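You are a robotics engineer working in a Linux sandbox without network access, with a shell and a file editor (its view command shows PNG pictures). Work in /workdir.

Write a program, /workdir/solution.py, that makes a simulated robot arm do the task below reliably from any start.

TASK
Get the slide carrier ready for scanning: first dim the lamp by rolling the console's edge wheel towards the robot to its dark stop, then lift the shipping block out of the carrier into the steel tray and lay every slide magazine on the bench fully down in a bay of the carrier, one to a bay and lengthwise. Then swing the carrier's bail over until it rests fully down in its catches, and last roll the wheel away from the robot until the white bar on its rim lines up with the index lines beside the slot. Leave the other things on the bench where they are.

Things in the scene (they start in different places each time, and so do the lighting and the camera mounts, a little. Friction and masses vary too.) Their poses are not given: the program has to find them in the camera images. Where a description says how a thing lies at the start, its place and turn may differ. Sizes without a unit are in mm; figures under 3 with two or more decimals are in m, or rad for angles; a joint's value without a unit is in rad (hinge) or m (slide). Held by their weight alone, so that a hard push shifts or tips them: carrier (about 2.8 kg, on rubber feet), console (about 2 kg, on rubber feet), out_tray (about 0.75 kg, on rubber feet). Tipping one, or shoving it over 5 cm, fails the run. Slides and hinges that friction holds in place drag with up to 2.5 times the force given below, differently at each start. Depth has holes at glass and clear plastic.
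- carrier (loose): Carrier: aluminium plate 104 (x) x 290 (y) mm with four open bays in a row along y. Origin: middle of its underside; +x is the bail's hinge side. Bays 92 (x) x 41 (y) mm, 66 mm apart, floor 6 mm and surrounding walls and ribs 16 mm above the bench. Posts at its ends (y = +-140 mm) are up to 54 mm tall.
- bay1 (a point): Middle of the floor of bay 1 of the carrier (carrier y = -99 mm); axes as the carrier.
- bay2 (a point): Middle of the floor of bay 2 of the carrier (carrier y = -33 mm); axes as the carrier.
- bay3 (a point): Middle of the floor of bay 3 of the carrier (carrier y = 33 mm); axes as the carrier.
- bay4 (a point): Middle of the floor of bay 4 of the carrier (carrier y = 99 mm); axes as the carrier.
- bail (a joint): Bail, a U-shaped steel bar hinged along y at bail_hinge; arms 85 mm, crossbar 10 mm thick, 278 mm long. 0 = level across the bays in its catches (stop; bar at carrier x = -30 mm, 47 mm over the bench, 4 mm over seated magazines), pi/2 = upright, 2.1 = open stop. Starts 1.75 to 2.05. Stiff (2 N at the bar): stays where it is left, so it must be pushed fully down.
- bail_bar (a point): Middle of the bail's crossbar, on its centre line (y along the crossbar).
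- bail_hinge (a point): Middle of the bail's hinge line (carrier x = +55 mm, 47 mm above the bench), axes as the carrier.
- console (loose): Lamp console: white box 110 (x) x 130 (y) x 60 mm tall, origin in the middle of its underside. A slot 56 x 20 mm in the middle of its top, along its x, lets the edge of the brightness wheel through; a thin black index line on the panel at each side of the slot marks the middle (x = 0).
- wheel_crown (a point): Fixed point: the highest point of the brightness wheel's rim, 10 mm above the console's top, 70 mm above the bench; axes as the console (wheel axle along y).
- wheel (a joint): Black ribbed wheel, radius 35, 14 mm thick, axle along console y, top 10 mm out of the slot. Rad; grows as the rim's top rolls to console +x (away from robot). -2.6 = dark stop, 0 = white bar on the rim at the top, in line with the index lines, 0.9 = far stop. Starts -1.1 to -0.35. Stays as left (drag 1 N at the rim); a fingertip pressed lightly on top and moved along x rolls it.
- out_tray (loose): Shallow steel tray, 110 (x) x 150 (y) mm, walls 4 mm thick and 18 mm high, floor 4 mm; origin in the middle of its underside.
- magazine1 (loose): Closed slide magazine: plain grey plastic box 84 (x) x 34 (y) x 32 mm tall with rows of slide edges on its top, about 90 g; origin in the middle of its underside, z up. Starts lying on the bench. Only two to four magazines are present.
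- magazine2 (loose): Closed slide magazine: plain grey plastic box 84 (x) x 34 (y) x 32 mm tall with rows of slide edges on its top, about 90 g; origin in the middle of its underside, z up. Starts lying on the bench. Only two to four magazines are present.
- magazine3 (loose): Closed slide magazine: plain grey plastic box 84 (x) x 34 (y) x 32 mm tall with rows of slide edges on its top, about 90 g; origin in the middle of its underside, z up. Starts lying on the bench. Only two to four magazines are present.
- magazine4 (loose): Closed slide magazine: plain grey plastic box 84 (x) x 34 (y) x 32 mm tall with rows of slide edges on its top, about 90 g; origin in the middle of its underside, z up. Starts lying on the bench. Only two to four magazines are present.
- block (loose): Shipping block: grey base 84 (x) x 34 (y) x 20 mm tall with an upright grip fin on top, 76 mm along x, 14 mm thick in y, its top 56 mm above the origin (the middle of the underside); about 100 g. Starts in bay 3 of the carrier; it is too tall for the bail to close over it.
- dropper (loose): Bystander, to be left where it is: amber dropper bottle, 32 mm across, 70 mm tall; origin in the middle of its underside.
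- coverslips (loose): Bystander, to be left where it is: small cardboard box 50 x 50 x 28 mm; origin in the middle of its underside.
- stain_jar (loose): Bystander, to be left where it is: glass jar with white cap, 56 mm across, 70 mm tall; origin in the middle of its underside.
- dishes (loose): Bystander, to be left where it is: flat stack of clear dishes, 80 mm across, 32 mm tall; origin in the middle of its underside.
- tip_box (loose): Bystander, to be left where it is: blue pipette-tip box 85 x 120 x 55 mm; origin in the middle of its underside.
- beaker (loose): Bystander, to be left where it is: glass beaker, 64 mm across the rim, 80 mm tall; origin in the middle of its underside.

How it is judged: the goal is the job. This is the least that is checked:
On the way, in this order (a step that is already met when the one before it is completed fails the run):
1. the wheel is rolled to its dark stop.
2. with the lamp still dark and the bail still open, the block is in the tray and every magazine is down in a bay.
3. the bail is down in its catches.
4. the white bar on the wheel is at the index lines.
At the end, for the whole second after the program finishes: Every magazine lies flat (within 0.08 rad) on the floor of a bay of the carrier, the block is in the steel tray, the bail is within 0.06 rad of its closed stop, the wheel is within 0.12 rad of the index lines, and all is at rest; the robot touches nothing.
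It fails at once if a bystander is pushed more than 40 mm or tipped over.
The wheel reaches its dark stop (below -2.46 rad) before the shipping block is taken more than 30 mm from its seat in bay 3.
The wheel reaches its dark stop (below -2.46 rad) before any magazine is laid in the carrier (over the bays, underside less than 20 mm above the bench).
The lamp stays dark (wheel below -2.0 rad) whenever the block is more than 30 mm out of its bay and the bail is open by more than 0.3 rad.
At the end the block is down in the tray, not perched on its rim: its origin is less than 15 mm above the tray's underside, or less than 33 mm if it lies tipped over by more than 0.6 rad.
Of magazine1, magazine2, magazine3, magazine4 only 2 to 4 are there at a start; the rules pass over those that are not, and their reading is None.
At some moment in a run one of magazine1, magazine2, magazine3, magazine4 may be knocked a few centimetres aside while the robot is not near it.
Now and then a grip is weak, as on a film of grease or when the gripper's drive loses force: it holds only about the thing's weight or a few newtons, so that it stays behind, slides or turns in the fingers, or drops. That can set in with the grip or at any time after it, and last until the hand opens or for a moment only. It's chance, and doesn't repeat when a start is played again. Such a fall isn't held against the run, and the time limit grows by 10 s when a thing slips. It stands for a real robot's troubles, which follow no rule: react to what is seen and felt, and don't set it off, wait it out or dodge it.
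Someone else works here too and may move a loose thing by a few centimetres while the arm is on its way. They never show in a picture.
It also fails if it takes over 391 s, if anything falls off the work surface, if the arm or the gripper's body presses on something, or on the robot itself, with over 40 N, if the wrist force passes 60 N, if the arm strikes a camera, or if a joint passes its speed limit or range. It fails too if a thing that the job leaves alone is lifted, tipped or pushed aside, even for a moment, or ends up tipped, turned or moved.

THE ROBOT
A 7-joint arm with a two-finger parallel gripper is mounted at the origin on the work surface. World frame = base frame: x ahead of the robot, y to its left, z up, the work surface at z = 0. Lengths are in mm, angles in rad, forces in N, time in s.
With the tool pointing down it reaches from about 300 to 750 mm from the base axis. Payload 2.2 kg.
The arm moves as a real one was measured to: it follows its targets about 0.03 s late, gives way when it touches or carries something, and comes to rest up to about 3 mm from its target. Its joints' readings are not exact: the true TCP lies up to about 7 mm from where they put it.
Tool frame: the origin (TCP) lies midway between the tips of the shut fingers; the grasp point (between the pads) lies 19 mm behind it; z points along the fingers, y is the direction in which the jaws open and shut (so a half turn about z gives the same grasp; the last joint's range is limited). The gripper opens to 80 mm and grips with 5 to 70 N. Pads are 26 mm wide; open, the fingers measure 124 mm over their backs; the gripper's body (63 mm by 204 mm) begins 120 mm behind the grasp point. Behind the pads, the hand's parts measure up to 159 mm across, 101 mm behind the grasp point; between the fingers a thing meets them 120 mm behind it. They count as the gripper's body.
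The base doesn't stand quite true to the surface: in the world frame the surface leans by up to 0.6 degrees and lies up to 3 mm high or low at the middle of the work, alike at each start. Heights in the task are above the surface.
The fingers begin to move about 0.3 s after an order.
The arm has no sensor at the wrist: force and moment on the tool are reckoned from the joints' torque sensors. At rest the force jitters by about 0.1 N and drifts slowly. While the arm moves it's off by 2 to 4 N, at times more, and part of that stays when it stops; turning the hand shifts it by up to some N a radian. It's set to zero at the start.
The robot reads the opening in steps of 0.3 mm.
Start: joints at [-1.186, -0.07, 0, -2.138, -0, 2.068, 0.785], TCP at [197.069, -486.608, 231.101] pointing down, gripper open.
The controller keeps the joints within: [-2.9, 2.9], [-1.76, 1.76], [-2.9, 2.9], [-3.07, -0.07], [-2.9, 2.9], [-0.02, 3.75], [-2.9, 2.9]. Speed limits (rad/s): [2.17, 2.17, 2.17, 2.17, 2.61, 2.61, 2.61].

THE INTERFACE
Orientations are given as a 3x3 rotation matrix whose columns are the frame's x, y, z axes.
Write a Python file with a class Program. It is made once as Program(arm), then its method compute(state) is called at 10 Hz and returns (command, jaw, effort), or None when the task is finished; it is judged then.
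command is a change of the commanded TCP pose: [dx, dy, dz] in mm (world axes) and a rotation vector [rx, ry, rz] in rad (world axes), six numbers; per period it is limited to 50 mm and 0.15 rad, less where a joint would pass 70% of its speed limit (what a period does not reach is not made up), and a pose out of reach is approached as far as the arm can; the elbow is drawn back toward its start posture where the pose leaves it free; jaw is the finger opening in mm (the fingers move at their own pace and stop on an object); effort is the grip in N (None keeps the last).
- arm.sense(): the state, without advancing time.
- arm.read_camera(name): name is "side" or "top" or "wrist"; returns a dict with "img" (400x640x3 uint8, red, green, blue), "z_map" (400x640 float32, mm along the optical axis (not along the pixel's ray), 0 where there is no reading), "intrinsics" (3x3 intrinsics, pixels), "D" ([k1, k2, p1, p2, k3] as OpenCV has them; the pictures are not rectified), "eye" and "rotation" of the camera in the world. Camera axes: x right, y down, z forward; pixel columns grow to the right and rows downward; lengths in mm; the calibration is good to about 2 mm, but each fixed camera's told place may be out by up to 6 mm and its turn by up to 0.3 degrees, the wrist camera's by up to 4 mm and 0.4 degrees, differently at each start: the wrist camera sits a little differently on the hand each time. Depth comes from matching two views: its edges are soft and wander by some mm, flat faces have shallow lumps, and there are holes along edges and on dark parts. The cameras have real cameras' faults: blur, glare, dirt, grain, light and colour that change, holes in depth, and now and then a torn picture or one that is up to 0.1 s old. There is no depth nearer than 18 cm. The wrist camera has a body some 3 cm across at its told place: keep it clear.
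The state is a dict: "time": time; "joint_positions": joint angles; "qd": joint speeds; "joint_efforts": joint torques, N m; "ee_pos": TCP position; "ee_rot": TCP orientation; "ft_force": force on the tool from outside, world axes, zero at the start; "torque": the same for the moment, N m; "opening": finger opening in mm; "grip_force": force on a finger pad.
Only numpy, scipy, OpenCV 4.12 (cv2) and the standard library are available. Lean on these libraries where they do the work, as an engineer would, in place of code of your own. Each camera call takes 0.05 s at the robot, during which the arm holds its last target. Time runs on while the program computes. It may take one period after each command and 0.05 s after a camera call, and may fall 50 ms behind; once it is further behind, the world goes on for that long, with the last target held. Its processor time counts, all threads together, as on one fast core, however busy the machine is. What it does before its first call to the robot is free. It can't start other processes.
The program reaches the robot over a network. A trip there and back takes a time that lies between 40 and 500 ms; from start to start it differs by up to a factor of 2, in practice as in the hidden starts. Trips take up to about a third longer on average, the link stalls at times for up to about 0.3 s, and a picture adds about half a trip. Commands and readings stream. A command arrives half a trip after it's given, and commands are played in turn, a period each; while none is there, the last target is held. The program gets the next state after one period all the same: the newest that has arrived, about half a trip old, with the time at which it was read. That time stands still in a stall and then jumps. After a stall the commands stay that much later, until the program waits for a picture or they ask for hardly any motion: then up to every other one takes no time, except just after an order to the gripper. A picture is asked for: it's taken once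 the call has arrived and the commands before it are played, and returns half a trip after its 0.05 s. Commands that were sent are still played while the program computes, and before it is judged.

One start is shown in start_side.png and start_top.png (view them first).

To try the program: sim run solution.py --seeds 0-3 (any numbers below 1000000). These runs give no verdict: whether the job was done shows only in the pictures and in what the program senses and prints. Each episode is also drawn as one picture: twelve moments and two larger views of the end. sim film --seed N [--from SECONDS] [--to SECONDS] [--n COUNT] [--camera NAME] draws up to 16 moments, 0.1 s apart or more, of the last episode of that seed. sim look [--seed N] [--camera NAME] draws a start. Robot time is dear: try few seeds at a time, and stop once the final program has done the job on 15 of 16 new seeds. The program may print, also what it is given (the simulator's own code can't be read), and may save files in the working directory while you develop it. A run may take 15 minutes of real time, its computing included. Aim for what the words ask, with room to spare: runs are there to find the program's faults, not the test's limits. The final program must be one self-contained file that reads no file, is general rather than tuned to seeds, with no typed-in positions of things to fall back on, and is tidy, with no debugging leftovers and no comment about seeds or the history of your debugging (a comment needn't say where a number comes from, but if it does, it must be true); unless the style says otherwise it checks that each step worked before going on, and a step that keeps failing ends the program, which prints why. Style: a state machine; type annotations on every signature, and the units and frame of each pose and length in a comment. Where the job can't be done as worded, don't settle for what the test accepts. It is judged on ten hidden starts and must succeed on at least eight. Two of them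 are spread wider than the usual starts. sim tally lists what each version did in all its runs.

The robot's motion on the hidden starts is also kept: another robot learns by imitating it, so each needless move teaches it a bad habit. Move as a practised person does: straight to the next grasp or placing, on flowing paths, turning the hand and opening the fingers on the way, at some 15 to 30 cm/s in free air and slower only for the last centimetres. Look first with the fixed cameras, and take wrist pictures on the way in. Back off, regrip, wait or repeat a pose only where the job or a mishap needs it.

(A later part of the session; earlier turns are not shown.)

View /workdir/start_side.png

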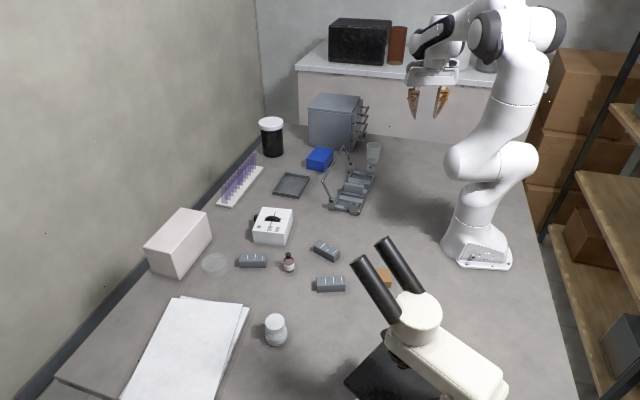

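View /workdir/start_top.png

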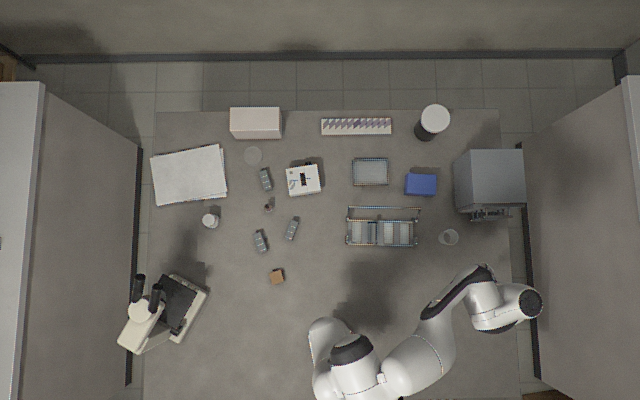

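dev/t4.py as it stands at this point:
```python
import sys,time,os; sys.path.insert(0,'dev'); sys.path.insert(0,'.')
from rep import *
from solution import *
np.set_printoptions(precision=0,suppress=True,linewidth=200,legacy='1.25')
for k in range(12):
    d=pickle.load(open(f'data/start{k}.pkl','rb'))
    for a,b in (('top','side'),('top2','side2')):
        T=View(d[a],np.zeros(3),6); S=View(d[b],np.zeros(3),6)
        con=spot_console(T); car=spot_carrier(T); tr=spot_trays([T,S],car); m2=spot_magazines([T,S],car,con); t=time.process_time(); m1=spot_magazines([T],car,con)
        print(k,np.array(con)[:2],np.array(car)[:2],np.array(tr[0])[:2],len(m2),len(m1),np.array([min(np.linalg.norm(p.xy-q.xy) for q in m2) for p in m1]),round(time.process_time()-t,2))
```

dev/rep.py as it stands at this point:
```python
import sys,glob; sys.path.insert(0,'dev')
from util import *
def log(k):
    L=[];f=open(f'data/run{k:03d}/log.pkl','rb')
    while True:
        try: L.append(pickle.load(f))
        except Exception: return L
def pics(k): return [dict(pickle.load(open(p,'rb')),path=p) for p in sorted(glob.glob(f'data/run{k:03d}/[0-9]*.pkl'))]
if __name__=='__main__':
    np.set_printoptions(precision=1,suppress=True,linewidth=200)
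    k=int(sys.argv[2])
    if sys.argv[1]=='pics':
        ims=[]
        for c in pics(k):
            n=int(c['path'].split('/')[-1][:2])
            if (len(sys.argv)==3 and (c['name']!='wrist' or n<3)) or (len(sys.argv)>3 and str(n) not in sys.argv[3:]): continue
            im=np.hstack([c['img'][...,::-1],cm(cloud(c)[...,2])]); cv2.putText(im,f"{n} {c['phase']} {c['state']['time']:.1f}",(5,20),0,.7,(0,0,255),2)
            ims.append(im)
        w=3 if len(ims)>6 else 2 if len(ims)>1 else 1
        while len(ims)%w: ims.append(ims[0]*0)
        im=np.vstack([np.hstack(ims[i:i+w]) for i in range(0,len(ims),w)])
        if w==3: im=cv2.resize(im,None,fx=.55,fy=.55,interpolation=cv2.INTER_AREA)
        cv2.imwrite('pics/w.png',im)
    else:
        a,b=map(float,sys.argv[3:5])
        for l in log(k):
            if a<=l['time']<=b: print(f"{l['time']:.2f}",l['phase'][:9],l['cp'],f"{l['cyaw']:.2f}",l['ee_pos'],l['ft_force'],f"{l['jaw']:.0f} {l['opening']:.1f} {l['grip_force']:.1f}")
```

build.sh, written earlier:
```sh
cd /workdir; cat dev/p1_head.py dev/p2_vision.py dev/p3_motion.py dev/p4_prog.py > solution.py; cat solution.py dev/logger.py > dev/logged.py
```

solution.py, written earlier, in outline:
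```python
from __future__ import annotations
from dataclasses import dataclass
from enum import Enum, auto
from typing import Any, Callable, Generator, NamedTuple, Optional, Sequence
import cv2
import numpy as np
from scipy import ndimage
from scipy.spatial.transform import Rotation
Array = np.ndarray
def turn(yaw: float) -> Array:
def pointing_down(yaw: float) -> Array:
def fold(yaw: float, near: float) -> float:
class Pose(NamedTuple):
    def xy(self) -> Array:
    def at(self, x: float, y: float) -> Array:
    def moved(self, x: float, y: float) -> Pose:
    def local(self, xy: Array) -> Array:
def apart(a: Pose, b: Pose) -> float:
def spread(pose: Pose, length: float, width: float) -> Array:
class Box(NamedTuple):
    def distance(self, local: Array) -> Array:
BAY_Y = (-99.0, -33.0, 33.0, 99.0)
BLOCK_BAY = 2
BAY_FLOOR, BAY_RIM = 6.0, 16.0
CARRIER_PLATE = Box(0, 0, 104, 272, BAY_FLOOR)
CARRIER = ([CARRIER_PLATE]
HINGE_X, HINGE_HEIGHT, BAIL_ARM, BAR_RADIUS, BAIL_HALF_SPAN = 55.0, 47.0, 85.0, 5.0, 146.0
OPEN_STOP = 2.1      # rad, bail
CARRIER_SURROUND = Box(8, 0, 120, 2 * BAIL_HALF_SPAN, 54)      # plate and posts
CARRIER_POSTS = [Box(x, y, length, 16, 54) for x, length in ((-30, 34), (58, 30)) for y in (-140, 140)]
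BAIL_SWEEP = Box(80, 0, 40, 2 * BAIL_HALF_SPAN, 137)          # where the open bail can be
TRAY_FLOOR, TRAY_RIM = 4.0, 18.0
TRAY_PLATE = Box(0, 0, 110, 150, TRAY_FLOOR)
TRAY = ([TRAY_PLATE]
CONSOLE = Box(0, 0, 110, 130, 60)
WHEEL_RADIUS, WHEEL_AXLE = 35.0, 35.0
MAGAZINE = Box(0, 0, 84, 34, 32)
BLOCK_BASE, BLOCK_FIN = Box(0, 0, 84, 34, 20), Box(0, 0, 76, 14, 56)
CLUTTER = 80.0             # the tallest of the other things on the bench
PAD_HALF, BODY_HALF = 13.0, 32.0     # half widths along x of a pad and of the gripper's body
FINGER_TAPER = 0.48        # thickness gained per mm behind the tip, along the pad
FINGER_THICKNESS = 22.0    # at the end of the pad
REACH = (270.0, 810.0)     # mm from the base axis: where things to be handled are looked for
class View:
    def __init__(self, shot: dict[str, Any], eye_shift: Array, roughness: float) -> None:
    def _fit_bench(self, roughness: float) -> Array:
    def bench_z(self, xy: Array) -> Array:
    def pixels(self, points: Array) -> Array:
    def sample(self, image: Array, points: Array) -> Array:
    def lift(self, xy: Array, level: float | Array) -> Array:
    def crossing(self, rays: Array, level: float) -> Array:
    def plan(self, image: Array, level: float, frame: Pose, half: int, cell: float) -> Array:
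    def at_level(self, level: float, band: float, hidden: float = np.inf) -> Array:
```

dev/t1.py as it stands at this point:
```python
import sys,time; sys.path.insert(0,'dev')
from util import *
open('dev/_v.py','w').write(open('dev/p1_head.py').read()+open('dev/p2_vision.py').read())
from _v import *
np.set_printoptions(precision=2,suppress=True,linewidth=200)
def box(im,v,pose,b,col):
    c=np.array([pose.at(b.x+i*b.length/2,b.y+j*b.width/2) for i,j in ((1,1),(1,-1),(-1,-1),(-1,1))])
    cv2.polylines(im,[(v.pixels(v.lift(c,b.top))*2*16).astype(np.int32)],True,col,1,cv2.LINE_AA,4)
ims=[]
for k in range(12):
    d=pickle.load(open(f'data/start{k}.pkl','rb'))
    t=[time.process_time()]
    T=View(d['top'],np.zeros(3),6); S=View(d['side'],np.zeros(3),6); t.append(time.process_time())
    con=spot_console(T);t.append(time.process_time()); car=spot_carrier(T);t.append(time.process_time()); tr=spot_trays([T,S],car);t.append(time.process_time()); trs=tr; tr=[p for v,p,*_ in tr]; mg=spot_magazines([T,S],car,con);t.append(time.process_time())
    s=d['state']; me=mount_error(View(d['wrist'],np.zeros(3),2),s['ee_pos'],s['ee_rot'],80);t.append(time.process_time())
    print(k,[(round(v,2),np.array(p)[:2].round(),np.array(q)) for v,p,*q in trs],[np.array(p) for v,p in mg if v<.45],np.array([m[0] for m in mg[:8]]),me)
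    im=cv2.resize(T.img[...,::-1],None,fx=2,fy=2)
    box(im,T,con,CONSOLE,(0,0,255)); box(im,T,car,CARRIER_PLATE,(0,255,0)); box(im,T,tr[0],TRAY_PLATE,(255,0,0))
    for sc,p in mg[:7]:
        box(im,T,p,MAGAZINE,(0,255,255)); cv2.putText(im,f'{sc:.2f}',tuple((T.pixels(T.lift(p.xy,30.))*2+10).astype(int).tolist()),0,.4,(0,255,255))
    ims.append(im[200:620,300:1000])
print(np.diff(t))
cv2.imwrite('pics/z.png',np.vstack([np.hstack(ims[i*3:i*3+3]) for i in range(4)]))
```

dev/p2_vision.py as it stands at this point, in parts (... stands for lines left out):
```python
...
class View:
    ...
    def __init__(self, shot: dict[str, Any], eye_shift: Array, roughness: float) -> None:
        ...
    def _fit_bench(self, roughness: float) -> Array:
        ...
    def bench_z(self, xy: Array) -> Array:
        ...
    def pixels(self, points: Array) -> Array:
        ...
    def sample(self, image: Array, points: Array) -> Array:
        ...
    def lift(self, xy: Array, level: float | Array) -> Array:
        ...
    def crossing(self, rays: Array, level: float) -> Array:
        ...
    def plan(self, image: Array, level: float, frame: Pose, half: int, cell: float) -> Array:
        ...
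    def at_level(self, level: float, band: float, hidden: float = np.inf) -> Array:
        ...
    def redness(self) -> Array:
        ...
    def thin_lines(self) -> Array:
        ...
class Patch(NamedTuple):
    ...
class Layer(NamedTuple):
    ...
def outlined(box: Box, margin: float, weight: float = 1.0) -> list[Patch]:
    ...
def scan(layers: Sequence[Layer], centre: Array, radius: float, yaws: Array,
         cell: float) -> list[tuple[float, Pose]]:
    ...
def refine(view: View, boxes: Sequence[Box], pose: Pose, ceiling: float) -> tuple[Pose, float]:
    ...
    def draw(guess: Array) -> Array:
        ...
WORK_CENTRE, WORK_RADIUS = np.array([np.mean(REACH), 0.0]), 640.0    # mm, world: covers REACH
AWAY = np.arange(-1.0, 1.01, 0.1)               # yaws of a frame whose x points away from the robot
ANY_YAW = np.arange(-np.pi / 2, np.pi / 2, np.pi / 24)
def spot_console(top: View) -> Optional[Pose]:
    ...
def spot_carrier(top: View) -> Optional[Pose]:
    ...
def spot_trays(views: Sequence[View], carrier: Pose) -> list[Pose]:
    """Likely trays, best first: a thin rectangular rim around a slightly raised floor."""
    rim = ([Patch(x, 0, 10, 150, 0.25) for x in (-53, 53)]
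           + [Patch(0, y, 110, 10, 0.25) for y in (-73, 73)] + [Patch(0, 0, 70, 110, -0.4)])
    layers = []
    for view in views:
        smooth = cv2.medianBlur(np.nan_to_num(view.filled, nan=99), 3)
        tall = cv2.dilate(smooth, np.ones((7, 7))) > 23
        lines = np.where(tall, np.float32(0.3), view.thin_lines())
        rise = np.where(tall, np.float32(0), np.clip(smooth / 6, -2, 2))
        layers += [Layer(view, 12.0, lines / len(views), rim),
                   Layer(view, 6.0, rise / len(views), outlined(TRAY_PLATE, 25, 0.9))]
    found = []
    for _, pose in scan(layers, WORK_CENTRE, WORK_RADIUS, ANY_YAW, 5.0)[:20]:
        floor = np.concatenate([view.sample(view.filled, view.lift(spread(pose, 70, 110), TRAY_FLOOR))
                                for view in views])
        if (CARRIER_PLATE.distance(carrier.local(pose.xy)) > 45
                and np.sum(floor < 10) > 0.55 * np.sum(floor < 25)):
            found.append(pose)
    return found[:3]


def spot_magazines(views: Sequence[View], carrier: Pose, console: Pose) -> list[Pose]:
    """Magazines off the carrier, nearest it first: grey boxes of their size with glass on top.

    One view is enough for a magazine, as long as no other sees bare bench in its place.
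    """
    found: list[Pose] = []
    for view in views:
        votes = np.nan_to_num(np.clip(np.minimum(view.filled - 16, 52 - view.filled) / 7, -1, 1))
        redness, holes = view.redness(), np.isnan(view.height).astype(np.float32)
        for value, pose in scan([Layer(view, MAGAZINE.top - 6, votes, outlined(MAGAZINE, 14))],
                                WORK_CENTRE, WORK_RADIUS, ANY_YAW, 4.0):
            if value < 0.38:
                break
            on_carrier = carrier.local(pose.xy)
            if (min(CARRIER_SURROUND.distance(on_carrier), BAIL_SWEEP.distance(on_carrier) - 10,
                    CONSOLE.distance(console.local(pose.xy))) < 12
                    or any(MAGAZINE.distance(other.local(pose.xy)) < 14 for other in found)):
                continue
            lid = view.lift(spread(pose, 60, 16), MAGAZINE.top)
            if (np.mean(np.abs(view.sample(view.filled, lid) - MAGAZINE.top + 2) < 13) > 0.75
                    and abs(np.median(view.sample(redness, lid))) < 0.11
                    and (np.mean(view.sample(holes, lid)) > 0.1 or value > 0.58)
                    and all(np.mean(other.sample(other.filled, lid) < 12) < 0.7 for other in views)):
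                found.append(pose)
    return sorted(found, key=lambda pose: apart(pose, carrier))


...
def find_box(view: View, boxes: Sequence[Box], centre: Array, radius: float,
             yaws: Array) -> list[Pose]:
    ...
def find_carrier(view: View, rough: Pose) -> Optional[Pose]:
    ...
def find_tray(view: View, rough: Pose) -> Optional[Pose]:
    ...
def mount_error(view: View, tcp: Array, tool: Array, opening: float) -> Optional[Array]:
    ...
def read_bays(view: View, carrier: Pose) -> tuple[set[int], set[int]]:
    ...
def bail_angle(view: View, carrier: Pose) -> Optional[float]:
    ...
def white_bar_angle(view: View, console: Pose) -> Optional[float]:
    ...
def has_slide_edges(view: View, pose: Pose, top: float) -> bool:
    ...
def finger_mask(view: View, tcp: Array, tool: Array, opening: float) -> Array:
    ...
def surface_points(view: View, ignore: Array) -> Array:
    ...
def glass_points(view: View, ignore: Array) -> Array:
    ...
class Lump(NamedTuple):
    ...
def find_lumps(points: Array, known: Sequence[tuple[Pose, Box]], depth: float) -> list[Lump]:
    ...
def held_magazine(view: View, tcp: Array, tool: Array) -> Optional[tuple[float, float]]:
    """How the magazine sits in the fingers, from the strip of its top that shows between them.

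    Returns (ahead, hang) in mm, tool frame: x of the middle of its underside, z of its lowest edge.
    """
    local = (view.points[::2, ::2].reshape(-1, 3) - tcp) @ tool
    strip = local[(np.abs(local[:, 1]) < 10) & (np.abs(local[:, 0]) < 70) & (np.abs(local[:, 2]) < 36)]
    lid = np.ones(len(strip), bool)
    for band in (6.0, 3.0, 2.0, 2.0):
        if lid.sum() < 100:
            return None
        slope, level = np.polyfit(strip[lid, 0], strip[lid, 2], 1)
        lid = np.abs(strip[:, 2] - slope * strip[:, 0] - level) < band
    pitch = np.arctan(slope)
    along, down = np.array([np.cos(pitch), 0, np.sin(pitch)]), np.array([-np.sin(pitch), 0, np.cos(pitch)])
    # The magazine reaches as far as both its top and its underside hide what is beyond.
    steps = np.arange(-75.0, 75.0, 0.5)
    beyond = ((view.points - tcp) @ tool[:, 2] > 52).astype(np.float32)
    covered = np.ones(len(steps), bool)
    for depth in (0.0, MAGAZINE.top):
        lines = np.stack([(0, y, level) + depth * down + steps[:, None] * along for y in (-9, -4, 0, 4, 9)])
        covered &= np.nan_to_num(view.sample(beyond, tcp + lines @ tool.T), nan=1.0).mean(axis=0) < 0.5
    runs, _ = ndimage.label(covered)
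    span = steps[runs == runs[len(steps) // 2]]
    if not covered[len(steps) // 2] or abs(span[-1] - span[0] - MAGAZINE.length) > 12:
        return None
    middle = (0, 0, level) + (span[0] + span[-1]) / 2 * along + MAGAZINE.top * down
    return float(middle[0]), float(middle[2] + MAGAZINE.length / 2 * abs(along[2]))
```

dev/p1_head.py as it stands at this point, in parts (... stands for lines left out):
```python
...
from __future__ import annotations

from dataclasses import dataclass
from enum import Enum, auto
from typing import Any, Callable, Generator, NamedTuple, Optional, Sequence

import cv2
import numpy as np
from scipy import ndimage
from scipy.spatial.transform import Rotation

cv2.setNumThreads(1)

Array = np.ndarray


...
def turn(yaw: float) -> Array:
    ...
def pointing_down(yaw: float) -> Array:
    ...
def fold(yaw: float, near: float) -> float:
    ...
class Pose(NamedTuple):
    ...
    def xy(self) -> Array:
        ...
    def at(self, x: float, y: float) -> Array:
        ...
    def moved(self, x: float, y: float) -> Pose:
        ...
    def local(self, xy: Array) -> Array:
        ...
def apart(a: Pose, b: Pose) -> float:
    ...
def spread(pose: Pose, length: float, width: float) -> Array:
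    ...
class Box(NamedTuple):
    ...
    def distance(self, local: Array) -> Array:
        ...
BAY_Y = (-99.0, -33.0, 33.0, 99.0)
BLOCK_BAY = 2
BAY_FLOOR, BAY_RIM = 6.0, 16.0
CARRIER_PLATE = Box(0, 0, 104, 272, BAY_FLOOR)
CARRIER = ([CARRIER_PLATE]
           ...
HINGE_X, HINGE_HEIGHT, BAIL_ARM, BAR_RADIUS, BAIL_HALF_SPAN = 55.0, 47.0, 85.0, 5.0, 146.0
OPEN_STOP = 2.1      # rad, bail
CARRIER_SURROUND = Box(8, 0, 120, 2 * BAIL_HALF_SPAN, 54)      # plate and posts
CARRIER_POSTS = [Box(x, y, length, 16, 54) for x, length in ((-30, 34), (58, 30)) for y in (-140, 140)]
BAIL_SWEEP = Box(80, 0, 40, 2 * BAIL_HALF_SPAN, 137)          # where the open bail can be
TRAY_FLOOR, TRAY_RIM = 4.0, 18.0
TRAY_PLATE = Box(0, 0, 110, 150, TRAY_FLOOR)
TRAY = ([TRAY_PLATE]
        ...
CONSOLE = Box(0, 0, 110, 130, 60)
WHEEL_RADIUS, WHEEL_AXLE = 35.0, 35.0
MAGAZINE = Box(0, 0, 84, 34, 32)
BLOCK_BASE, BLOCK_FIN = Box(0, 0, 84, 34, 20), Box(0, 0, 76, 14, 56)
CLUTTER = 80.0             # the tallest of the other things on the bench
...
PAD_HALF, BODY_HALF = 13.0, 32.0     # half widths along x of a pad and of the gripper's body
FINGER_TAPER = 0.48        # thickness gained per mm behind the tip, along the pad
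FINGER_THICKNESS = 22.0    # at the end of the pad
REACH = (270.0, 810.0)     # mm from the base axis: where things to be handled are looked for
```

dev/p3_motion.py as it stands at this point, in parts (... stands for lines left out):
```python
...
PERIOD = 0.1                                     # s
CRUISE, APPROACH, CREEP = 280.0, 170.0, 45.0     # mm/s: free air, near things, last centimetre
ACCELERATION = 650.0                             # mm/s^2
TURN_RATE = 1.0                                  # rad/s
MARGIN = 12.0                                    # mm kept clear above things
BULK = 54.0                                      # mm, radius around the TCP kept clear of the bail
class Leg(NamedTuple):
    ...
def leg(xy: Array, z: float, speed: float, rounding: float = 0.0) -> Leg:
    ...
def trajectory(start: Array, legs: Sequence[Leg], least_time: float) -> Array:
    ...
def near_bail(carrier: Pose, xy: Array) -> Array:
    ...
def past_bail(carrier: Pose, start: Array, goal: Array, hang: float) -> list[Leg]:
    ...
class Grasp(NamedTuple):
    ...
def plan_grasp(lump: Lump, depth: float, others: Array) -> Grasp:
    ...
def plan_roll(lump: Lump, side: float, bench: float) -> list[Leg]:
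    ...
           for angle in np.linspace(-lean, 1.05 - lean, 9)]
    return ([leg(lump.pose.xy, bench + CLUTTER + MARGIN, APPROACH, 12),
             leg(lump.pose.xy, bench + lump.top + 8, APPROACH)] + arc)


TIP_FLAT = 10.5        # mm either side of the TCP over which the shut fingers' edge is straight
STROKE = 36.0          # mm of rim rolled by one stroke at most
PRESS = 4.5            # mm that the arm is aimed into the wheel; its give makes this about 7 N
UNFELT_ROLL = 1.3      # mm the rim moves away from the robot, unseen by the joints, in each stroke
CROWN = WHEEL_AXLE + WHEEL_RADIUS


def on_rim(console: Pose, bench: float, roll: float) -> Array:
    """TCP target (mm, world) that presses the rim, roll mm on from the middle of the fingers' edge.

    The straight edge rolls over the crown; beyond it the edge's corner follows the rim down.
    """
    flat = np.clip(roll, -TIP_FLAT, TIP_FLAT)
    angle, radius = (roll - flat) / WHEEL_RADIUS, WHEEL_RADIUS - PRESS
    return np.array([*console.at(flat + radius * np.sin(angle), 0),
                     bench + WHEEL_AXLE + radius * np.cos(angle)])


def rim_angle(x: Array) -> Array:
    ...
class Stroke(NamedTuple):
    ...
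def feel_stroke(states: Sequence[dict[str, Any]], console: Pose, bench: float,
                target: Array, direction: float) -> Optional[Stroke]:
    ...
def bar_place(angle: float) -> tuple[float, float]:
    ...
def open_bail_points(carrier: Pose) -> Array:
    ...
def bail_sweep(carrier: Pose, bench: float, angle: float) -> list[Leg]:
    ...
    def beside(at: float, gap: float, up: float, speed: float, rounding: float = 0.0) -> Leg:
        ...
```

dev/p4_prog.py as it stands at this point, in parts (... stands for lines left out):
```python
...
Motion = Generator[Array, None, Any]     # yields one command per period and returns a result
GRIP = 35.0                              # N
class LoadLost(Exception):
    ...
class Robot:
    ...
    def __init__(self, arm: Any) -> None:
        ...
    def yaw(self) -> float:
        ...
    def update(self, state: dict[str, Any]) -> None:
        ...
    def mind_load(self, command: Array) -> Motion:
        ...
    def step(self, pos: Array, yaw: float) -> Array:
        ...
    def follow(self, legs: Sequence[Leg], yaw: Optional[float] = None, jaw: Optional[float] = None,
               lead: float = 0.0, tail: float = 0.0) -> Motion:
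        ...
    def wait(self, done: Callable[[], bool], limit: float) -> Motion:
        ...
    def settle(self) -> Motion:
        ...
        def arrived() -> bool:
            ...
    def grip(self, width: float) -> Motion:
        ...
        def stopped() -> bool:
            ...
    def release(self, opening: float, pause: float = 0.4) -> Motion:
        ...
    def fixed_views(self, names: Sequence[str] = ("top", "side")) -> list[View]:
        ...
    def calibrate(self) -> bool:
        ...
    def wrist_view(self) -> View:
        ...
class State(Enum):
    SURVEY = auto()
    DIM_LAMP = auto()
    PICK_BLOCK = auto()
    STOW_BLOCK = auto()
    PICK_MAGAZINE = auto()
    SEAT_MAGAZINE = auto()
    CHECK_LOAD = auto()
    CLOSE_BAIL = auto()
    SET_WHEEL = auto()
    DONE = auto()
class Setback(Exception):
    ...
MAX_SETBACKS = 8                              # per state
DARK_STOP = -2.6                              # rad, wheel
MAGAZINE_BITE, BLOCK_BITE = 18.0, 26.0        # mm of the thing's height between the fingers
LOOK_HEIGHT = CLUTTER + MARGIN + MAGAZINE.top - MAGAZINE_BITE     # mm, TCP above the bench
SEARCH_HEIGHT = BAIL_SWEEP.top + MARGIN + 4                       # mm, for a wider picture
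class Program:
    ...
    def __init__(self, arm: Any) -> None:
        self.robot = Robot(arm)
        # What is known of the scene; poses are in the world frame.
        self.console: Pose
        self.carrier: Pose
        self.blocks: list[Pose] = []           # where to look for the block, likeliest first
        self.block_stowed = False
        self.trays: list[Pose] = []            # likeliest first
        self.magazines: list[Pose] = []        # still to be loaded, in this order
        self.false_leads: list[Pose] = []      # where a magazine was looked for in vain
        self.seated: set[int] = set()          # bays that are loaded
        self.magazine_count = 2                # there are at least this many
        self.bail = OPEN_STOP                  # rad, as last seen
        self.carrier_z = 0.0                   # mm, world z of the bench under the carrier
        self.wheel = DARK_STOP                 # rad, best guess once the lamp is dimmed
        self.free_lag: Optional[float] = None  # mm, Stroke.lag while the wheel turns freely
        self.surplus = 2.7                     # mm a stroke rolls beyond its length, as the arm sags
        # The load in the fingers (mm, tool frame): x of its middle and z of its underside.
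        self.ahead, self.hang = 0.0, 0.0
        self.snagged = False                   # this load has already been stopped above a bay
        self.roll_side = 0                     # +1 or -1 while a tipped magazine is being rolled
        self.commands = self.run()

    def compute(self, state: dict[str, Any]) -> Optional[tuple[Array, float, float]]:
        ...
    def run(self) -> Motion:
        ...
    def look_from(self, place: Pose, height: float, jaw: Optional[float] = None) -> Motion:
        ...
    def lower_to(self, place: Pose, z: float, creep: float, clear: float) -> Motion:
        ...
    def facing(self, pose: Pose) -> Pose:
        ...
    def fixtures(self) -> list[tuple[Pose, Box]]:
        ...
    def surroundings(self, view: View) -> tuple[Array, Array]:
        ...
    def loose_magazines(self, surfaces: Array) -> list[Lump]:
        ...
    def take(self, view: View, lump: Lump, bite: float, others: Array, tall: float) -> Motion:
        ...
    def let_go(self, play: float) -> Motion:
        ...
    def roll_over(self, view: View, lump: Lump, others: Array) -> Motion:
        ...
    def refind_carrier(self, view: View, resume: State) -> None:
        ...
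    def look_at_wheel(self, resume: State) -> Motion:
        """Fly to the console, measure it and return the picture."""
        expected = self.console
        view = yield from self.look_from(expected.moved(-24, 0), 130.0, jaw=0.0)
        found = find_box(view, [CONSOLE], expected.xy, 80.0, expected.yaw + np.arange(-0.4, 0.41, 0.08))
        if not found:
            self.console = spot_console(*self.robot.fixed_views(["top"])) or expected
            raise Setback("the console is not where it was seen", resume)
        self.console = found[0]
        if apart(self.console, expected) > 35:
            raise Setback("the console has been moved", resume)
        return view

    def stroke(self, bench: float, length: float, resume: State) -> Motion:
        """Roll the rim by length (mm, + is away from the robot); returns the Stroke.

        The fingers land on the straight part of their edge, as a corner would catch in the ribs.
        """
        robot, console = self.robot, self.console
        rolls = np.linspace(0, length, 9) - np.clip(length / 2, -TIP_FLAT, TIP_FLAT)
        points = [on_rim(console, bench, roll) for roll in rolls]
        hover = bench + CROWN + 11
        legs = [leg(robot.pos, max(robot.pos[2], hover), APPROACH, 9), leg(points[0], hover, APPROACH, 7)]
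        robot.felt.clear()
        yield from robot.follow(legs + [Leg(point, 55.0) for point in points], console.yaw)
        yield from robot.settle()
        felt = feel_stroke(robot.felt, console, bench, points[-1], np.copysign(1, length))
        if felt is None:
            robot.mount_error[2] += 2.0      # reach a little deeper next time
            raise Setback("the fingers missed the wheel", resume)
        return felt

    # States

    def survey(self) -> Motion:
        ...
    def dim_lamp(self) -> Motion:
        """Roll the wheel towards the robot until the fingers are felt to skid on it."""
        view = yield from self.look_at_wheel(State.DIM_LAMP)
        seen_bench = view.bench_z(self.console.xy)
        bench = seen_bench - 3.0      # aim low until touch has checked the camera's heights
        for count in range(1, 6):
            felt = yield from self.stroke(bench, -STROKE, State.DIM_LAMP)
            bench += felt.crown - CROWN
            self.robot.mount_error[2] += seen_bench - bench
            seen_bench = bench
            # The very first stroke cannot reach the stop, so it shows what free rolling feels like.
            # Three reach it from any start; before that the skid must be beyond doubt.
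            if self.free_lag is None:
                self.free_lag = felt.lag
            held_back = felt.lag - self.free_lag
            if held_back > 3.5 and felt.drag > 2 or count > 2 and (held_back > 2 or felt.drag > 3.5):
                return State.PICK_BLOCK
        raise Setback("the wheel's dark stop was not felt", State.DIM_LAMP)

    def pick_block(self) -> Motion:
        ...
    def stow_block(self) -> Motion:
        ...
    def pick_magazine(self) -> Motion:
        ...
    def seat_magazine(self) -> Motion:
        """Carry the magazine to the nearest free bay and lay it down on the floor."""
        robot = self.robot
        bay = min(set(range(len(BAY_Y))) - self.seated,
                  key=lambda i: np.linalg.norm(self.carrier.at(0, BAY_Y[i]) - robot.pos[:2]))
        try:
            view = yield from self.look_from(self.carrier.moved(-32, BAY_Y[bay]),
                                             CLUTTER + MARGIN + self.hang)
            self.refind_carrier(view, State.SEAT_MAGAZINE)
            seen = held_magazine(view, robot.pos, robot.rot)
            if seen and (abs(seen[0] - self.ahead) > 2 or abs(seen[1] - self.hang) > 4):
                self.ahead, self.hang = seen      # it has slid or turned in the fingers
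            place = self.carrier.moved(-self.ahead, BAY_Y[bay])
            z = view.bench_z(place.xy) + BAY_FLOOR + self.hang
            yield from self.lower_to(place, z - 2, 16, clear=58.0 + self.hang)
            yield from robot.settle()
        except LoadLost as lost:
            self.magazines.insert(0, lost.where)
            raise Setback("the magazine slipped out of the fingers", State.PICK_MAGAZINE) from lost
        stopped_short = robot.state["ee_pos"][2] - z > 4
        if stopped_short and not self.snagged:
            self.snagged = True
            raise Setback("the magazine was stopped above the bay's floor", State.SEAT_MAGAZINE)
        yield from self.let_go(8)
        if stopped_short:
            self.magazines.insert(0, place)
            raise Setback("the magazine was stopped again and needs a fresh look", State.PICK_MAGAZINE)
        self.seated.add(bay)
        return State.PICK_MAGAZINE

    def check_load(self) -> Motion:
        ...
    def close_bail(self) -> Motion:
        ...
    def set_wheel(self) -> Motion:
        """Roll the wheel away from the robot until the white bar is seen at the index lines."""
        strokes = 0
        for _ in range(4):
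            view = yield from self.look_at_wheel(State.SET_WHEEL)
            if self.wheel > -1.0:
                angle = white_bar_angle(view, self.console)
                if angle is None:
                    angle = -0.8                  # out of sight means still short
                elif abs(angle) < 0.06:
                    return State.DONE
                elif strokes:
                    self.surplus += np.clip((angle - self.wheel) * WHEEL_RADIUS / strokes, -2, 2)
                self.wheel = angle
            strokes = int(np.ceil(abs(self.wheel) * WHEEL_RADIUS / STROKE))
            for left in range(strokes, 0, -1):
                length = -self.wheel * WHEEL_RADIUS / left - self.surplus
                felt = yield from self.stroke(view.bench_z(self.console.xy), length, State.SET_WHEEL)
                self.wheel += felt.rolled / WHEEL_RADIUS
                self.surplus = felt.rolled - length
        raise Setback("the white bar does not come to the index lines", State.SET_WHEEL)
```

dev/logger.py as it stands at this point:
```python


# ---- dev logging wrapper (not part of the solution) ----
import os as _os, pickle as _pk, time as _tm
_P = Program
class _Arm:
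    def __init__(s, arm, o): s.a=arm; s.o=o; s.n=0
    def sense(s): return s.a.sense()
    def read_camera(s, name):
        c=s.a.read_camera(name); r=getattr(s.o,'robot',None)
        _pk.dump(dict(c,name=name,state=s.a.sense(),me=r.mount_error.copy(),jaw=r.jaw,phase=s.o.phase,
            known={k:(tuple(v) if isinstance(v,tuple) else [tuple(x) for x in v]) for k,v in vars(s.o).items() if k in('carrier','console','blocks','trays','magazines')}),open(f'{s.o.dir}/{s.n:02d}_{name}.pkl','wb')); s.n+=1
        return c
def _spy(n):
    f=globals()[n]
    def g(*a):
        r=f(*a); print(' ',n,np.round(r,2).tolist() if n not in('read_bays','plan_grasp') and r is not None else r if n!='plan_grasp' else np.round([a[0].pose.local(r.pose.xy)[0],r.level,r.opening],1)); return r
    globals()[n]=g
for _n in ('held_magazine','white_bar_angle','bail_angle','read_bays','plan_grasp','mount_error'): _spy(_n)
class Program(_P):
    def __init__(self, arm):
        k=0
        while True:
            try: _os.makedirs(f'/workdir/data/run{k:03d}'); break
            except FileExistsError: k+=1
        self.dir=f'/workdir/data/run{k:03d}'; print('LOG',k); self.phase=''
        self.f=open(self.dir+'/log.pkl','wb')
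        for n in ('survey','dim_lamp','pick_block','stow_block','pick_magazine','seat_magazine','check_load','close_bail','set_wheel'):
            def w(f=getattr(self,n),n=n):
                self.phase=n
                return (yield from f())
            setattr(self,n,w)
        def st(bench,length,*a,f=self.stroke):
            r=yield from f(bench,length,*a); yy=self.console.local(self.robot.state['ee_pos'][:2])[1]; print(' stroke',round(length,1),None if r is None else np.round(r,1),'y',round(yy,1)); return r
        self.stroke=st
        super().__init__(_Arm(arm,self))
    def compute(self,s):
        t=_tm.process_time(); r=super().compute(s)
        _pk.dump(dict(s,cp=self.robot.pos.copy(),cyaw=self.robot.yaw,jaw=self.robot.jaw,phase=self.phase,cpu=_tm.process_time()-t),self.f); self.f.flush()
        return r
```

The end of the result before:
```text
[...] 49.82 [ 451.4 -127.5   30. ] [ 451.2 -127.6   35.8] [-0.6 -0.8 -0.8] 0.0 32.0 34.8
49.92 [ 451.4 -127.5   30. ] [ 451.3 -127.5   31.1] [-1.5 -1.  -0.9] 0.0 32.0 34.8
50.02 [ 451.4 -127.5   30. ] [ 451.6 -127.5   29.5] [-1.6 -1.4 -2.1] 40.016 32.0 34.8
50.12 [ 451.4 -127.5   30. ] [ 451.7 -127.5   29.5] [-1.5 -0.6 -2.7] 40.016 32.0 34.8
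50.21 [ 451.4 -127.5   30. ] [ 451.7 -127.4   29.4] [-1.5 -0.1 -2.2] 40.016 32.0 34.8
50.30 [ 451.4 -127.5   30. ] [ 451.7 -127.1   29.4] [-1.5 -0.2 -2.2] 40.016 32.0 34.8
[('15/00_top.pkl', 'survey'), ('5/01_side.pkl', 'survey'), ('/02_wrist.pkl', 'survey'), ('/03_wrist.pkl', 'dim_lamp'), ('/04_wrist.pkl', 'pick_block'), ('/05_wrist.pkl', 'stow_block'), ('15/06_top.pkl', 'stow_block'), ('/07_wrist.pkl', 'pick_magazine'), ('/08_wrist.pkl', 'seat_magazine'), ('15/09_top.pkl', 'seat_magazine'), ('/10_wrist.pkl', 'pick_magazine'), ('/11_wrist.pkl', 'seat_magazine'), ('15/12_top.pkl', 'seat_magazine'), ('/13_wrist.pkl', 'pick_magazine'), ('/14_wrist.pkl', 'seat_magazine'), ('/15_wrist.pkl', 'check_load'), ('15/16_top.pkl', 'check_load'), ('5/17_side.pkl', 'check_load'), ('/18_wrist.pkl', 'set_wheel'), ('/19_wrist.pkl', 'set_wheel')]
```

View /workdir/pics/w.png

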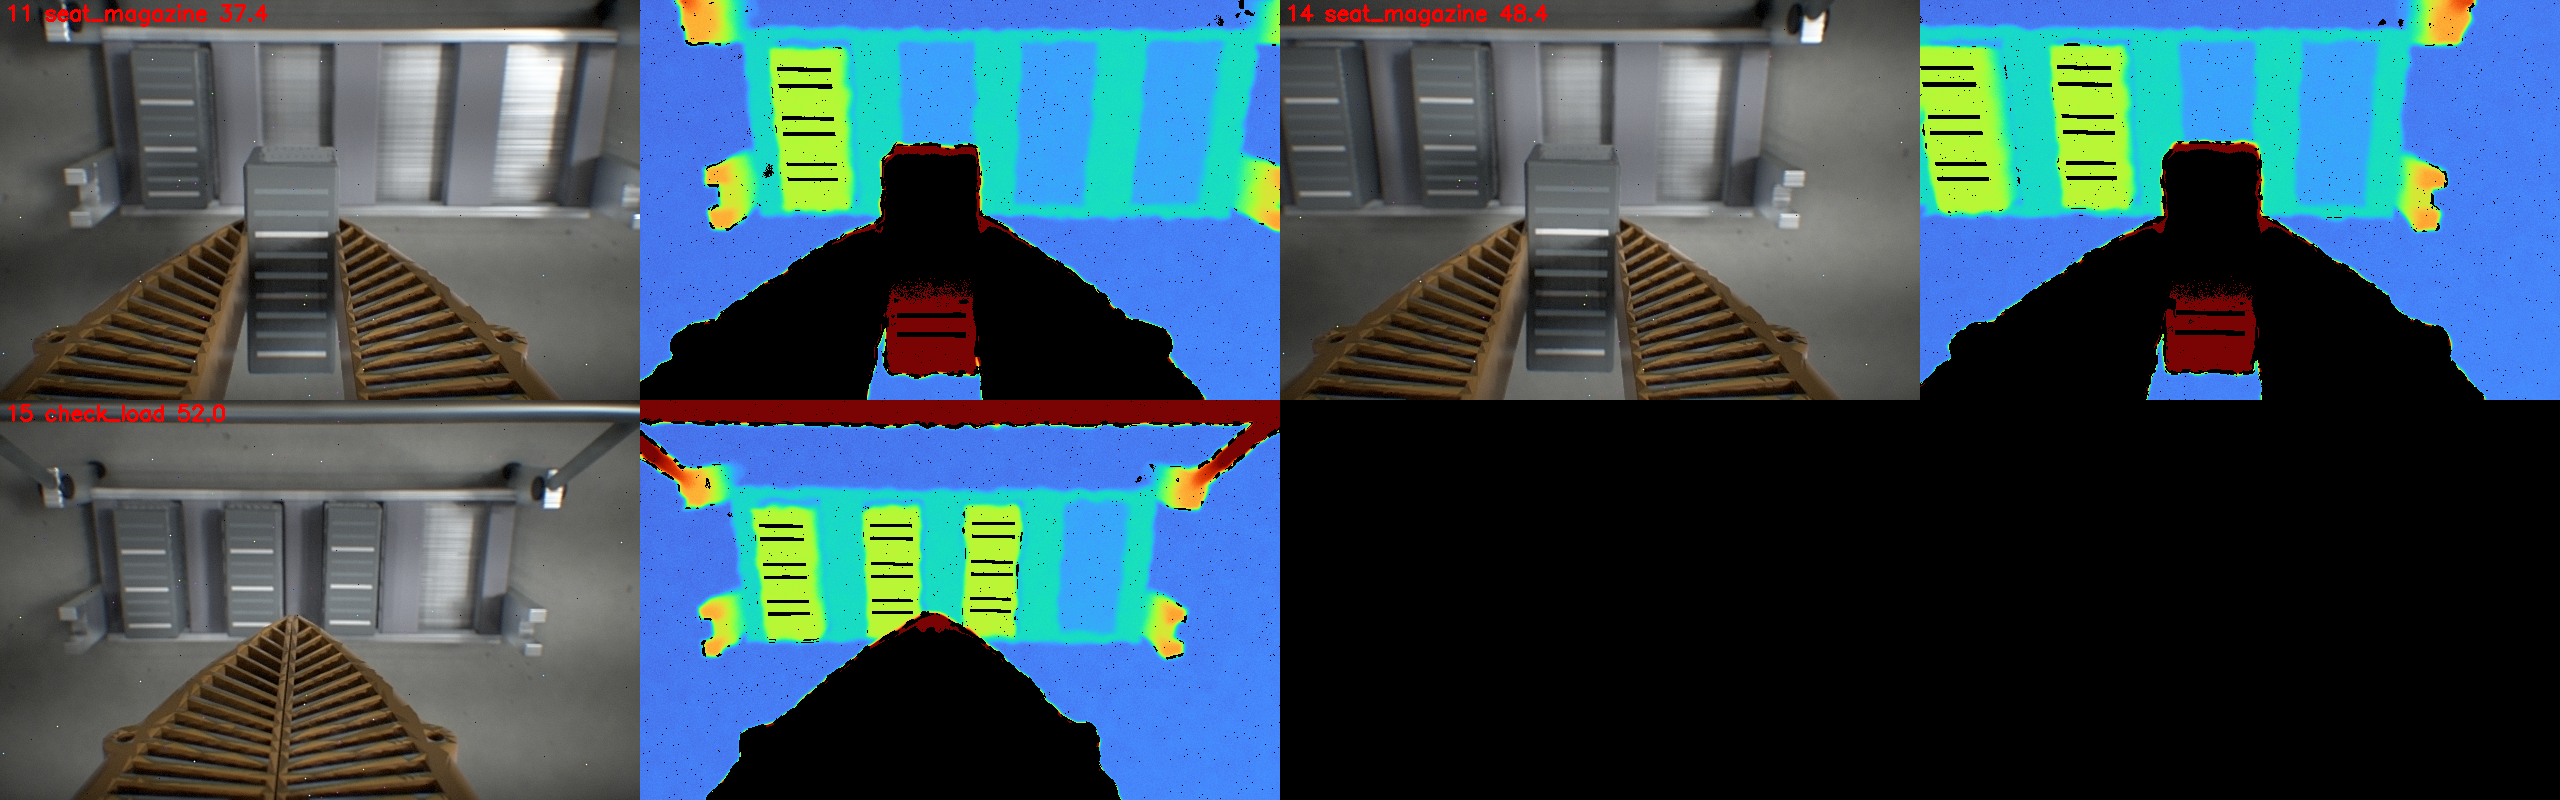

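```bash
cd /workdir; python3 - <<'EOF'
s=open('dev/p2_vision.py').read()
a=s.index("    local = (view.points[::2, ::2].reshape(-1, 3) - tcp) @ tool"); b=s.index("    pitch = np.arctan(slope)")
s=s[:a]+'''    local = ((view.points - tcp) @ tool).astype(np.float32)
    relief = cv2.morphologyEx(np.nan_to_num(local[..., 2], nan=999), cv2.MORPH_GRADIENT, np.ones((3, 3)))
    lid = local[(relief < 3) & (np.abs(local) < (70, 11, 36)).all(axis=-1)]
    if len(lid) < 300:
        return None
    lid = lid[::len(lid) // 150]
    slope, level = stats.siegelslopes(lid[:, 2], lid[:, 0])
    if abs(slope) < 0.07:      # within the noise of so short a strip
        slope, level = 0.0, np.median(lid[:, 2])
'''+s[b:]
s=s.replace("beyond = ((view.points - tcp) @ tool[:, 2] > 52)","beyond = (local[..., 2] > 52)")
s=s.replace("    for view in views:\n        votes = np.nan_to_num(np.clip(np.minimum(view.filled - 16","    for view, least in zip(views, (0.38, 0.54)):\n        votes = np.nan_to_num(np.clip(np.minimum(view.filled - 16").replace("if value < 0.38:","if value < least:")
s=s.replace("""    One view is enough for a magazine, as long as no other sees bare bench in its place.
""","""    views are the top one and perhaps the side one, which takes a closer match as it sees more of
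    other things' walls.  One is enough, as long as the other does not see bare bench there.
""")
open('dev/p2_vision.py','w').write(s)
s=open('dev/p1_head.py').read()
s=s.replace("from scipy import ndimage\n","from scipy import ndimage, stats\n")
open('dev/p1_head.py','w').write(s)

s=open('dev/p3_motion.py').read()
s=s.replace("PRESS = 4.5            # mm that the arm is aimed into the wheel; its give makes this about 7 N\n",
"""# How deep (mm) the arm is aimed into the wheel; its give turns each mm into about 1.5 N.  The light
# press rolls it cleanly, the firm one makes a skid at the stop plain to feel.
LIGHT, FIRM = 4.5, 7.0
""").replace("UNFELT_ROLL = 1.3","UNFELT_ROLL = 1.1")
s=s.replace("def on_rim(console: Pose, bench: float, roll: float)","def on_rim(console: Pose, bench: float, roll: float, press: float)").replace("WHEEL_RADIUS - PRESS","WHEEL_RADIUS - press")
open('dev/p3_motion.py','w').write(s)

s=open('dev/p4_prog.py').read()
s=s.replace("def stroke(self, bench: float, length: float, resume: State)","def stroke(self, length: float, press: float, resume: State)").replace("on_rim(console, bench, roll)","on_rim(console, bench, roll, press)")
s=s.replace("        robot, console = self.robot, self.console\n        rolls","        robot, console, bench = self.robot, self.console, self.console_z\n        rolls")
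s=s.replace('''            raise Setback("the fingers missed the wheel", resume)
''','''            raise Setback("the fingers missed the wheel", resume)
        # The crown's known height tells how far off the wrist camera's heights are.
        self.console_z += felt.crown - CROWN
        robot.mount_error[2] -= felt.crown - CROWN
''')
s=s.replace("        self.console = found[0]\n","        self.console, self.console_z = found[0], view.bench_z(found[0].xy)\n")
s=s.replace("        self.carrier_z = 0.0                   # mm, world z of the bench under the carrier\n","        self.carrier_z = self.console_z = 0.0  # mm, world z of the bench under each\n")
a=s.index("        view = yield from self.look_at_wheel(State.DIM_LAMP)"); b=s.index("            # The very first stroke")
s=s[:a]+'''        yield from self.look_at_wheel(State.DIM_LAMP)
        for count in range(1, 6):
            # The first stroke is firm too, as the camera's heights are yet to be checked by touch.
            felt = yield from self.stroke(-STROKE, LIGHT if count == 2 else FIRM, State.DIM_LAMP)
'''+s[b:]
s=s.replace("self.stroke(view.bench_z(self.console.xy), length, State.SET_WHEEL)","self.stroke(length, LIGHT, State.SET_WHEEL)")
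s=s.replace('''            if seen and (abs(seen[0] - self.ahead) > 2 or abs(seen[1] - self.hang) > 4):
                self.ahead, self.hang = seen      # it has slid or turned in the fingers
''','''            if seen and (abs(seen[0] - self.ahead) > 2 or abs(seen[1] - self.hang) > 3):
                self.ahead, self.hang = seen      # it has slid or turned in the fingers
''')
open('dev/p4_prog.py','w').write(s)
s=open('dev/logger.py').read()
s=s.replace("def st(bench,length,*a,f=self.stroke):\n            r=yield from f(bench,length,*a);","def st(length,*a,f=self.stroke):\n            r=yield from f(length,*a);")
open('dev/logger.py','w').write(s)
EOF
sh dev/build.sh; python3 dev/t4.py | awk '{print $1,$0}' | grep -oE "\] [0-9] [0-9] " | tr -d '\n'; cat > dev/t6.py <<'EOF'
import sys,time; sys.path.insert(0,'dev'); sys.path.insert(0,'.')
from rep import *
from solution import *
np.set_printoptions(precision=1,suppress=True,linewidth=200,legacy='1.25')
for k in map(int,sys.argv[1:]):
    P=pics(k); c0=[c for c in P if c['name']=='wrist'][0]; s=c0['state']; mp=(c0['eye']-s['ee_pos'])@s['ee_rot']; mt=s['ee_rot'].T@c0['rotation']
    out=[]
    for c in P:
        if c['name']=='wrist' and c['phase']=='seat_magazine':
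            R=c['rotation']@mt.T; p=c['eye']-R@mp; V=View(c,R@c['me'],2); t=time.process_time(); r=held_magazine(V,p,R); out.append(r if r else (np.nan,np.nan)); t=time.process_time()-t
    print(k,np.array(out).T.tolist() and np.array(out).T.ravel(),round(t,3))
EOF
echo; python3 dev/t6.py 0 1 2 3 4 5 6 7 12 13 14 15
```

```text
] 2 2 ] 2 2 ] 3 3 ] 3 3 ] 4 4 ] 4 4 ] 3 3 ] 3 3 ] 4 4 ] 4 4 ] 4 4 ] 4 4 ] 3 3 ] 3 3 ] 4 4 ] 4 4 ] 4 3 ] 3 3 ] 3 3 ] 3 3 ] 3 3 ] 3 3 ] 4 4 ] 4 4 
0 [-2.2 -2.2 -1.5 -3.  14.3 14.4 14.  14. ] 0.014
1 [-1.2 -2.2 13.4 13. ] 0.012
2 [-3.5 -4.  -3.5 13.4 14.  13.7] 0.016
3 [-3.  -4.  -3.  -3.8 14.1 13.4 13.  12.8] 0.013
4 [-3.  -2.2 -4.  14.2 13.4 13.4] 0.014
5 [-2.5 -2.8 -3.2 13.  13.3 13.3] 0.012
6 [-2.  -3.8 22.2 -3.8 13.5 13.3 14.3 13.1] 0.014
7 [-2.5 -3.2 -3.  -1.8 13.3 13.3 13.  13.1] 0.014
12 [-2.8 -2.2 -2.8 13.6 14.2 14.3] 0.013
13 [-2.8 -3.8 -3.5 -2.5 13.6 13.2 13.4 13.3] 0.013
14 [-3.2 -2.  -2.8 14.3 13.6 13.6] 0.015
15 [-2.  -2.5 -1.5 14.4 14.2 13.8] 0.013
```

```bash
cd /workdir; python3 - <<'EOF'
s=open('dev/p2_vision.py').read()
s=s.replace("for view, least in zip(views, (0.38, 0.54)):","for view, least, margin in zip(views, (0.38, 0.54), (12, 28)):").replace("CONSOLE.distance(console.local(pose.xy))) < 12","CONSOLE.distance(console.local(pose.xy))) < margin")
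open('dev/p2_vision.py','w').write(s)
EOF
sh dev/build.sh; cat > dev/inject.py <<'EOF'

class Program(Program):
    PLAN=[]   # (phase, condition on carrier-local tcp & z)
    def __init__(self,arm):
        super().__init__(arm); self.plan=list(self.PLAN); self.dropping=0; self.tk=0
    def close_bail(self):
        yield from ()
        return State.DONE
    def compute(self,s):
        r=self.robot
        if self.dropping and r.holding is not None and s['opening']>r.holding+2.5: s=dict(s,opening=0.6)
        if r.holding is None: self.dropping=0
        out=super().compute(s)
        if out is None: return None
        if self.plan and not self.dropping and r.holding is not None and self.phase==self.plan[0][0]:
            x,y=self.carrier.local(r.pos[:2])
            if self.plan[0][1](x,y,r.pos[2],len(self.seated)):
                print('  INJECT drop',round(s['time'],1),round(x),round(y),round(r.pos[2])); self.plan.pop(0); self.dropping=r.holding+7
        if self.dropping: return out[0],self.dropping,out[2]
        return out
EOF
mk(){ cat dev/logged.py dev/inject.py > dev/$1.py; echo "Program.PLAN=$2" >> dev/$1.py; }
mk injA "[('stow_block',lambda x,y,z,n:x>110),('seat_magazine',lambda x,y,z,n:z>80),('seat_magazine',lambda x,y,z,n:n==1 and y<150 and z>100),('seat_magazine',lambda x,y,z,n:n==2 and y<60 and z>100)]"
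mk injB "[('stow_block',lambda x,y,z,n:z>90),('seat_magazine',lambda x,y,z,n:x>-28 and y<120 and z<104),('seat_magazine',lambda x,y,z,n:n==1 and z>100 and y<330),('seat_magazine',lambda x,y,z,n:n==2 and y<200 and z>100)]"
(sim run dev/injA.py --seeds 1-1; sim run dev/injB.py --seeds 3-3) | grep -vE "stroke|mount_e"
```

```text
seed 1: ran (115.65 s, 1.11 s of it while the program computed)
  peaks (forces smoothed over 0.04 s; joint_speed as a share of its limit): {'wrist_N': 25.1, 'joint_speed': 0.53}; upsets: ['magazine3 knocked at 38.7 s']
  printed:
    LOG 16
      plan_grasp [ 3.  36.2 30.8]
      INJECT drop 17.0 120 -5 179
    18.5 s, STOW_BLOCK: the block slipped out of the fingers
      plan_grasp [ 3.  42.2 31.4]
      plan_grasp [ 3. 14. 52.]
      INJECT drop 31.7 33 243 89
    32.7 s, SEAT_MAGAZINE: the magazine slipped out of the fingers
      plan_grasp [ 3. 14. 52.]
      held_magazine [-2.0, 13.43]
      plan_grasp [ 3. 14. 52.]
      INJECT drop 48.1 -34 149 106
    49.1 s, SEAT_MAGAZINE: the magazine slipped out of the fingers
      read_bays ({3}, {0, 1})
    50.0 s, PICK_MAGAZINE: the magazine lies too far aside to judge the grasp
      read_bays ({3}, {0, 1})
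    54.3 s, PICK_MAGAZINE: the magazine had tipped over
      read_bays ({3}, {0, 1})
    58.1 s, PICK_MAGAZINE: the magazine had tipped over
      read_bays ({3}, {0, 1})
      plan_grasp [ 3.  26.4 49.6]
      held_magazine [-4.64, 19.38]
      plan_grasp [ 3. 14. 52.]
      INJECT drop 73.7 -20 58 105
      held_magazine None
    74.5 s, SEAT_MAGAZINE: the magazine slipped out of the fingers
      read_bays ({2, 3}, set())
    80.1 s, PICK_MAGAZINE: the magazine had tipped over
      read_bays (set(), {0, 1})
    93.2 s, PICK_MAGAZINE: the magazine had tipped over
      read_bays ({2, 3}, {0, 1})
    107.3 s, PICK_MAGAZINE: the magazine had tipped over
    110.7 s, PICK_MAGAZINE: the magazine had tipped over
    114.1 s, PICK_MAGAZINE: the magazine had tipped over
    Giving up: PICK_MAGAZINE keeps failing (the magazine had tipped over).
seed 1 drawn, picture: /workdir/pics/film_32_1.png
1 run
seed 3: ran (83.12 s, 0.78 s of it while the program computed)
  peaks (forces smoothed over 0.04 s; joint_speed as a share of its limit): {'wrist_N': 14.53, 'joint_speed': 0.42}; upsets: ['magazine1 was moved 25 mm at 3.7 s', 'magazine4 knocked at 32.2 s']
  printed:
    LOG 17
      plan_grasp [ 3.  36.5 32.3]
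      INJECT drop 15.7 3 33 97
    16.6 s, STOW_BLOCK: the block slipped out of the fingers
      plan_grasp [ 3.  41.3 32. ]
      plan_grasp [ 3. 14. 52.]
    29.8 s, SEAT_MAGAZINE: the magazine slipped out of the fingers
      plan_grasp [ 3. 14. 52.]
      held_magazine [-2.5, 12.68]
      INJECT drop 35.1 -26 101 103
    36.1 s, SEAT_MAGAZINE: the magazine slipped out of the fingers
      read_bays (set(), {0, 1, 2})
      plan_grasp [11.  25.4 50.8]
      held_magazine [-14.27, 17.75]
      plan_grasp [ 3. 14. 52.]
    50.0 s, SEAT_MAGAZINE: the magazine slipped out of the fingers
      plan_grasp [ 3. 14. 52.]
      INJECT drop 54.0 -12 315 106
    54.9 s, SEAT_MAGAZINE: the magazine slipped out of the fingers
    58.2 s, PICK_MAGAZINE: the magazine had tipped over
    61.6 s, PICK_MAGAZINE: the magazine had tipped over
    64.9 s, PICK_MAGAZINE: the magazine had tipped over
    68.3 s, PICK_MAGAZINE: the magazine had tipped over
    71.6 s, PICK_MAGAZINE: the magazine had tipped over
    74.9 s, PICK_MAGAZINE: the magazine had tipped over
    78.3 s, PICK_MAGAZINE: the magazine had tipped over
    81.6 s, PICK_MAGAZINE: the magazine had tipped over
    Giving up: PICK_MAGAZINE keeps failing (the magazine had tipped over).
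seed 3 drawn, picture: /workdir/pics/film_33_3.png
1 run
```

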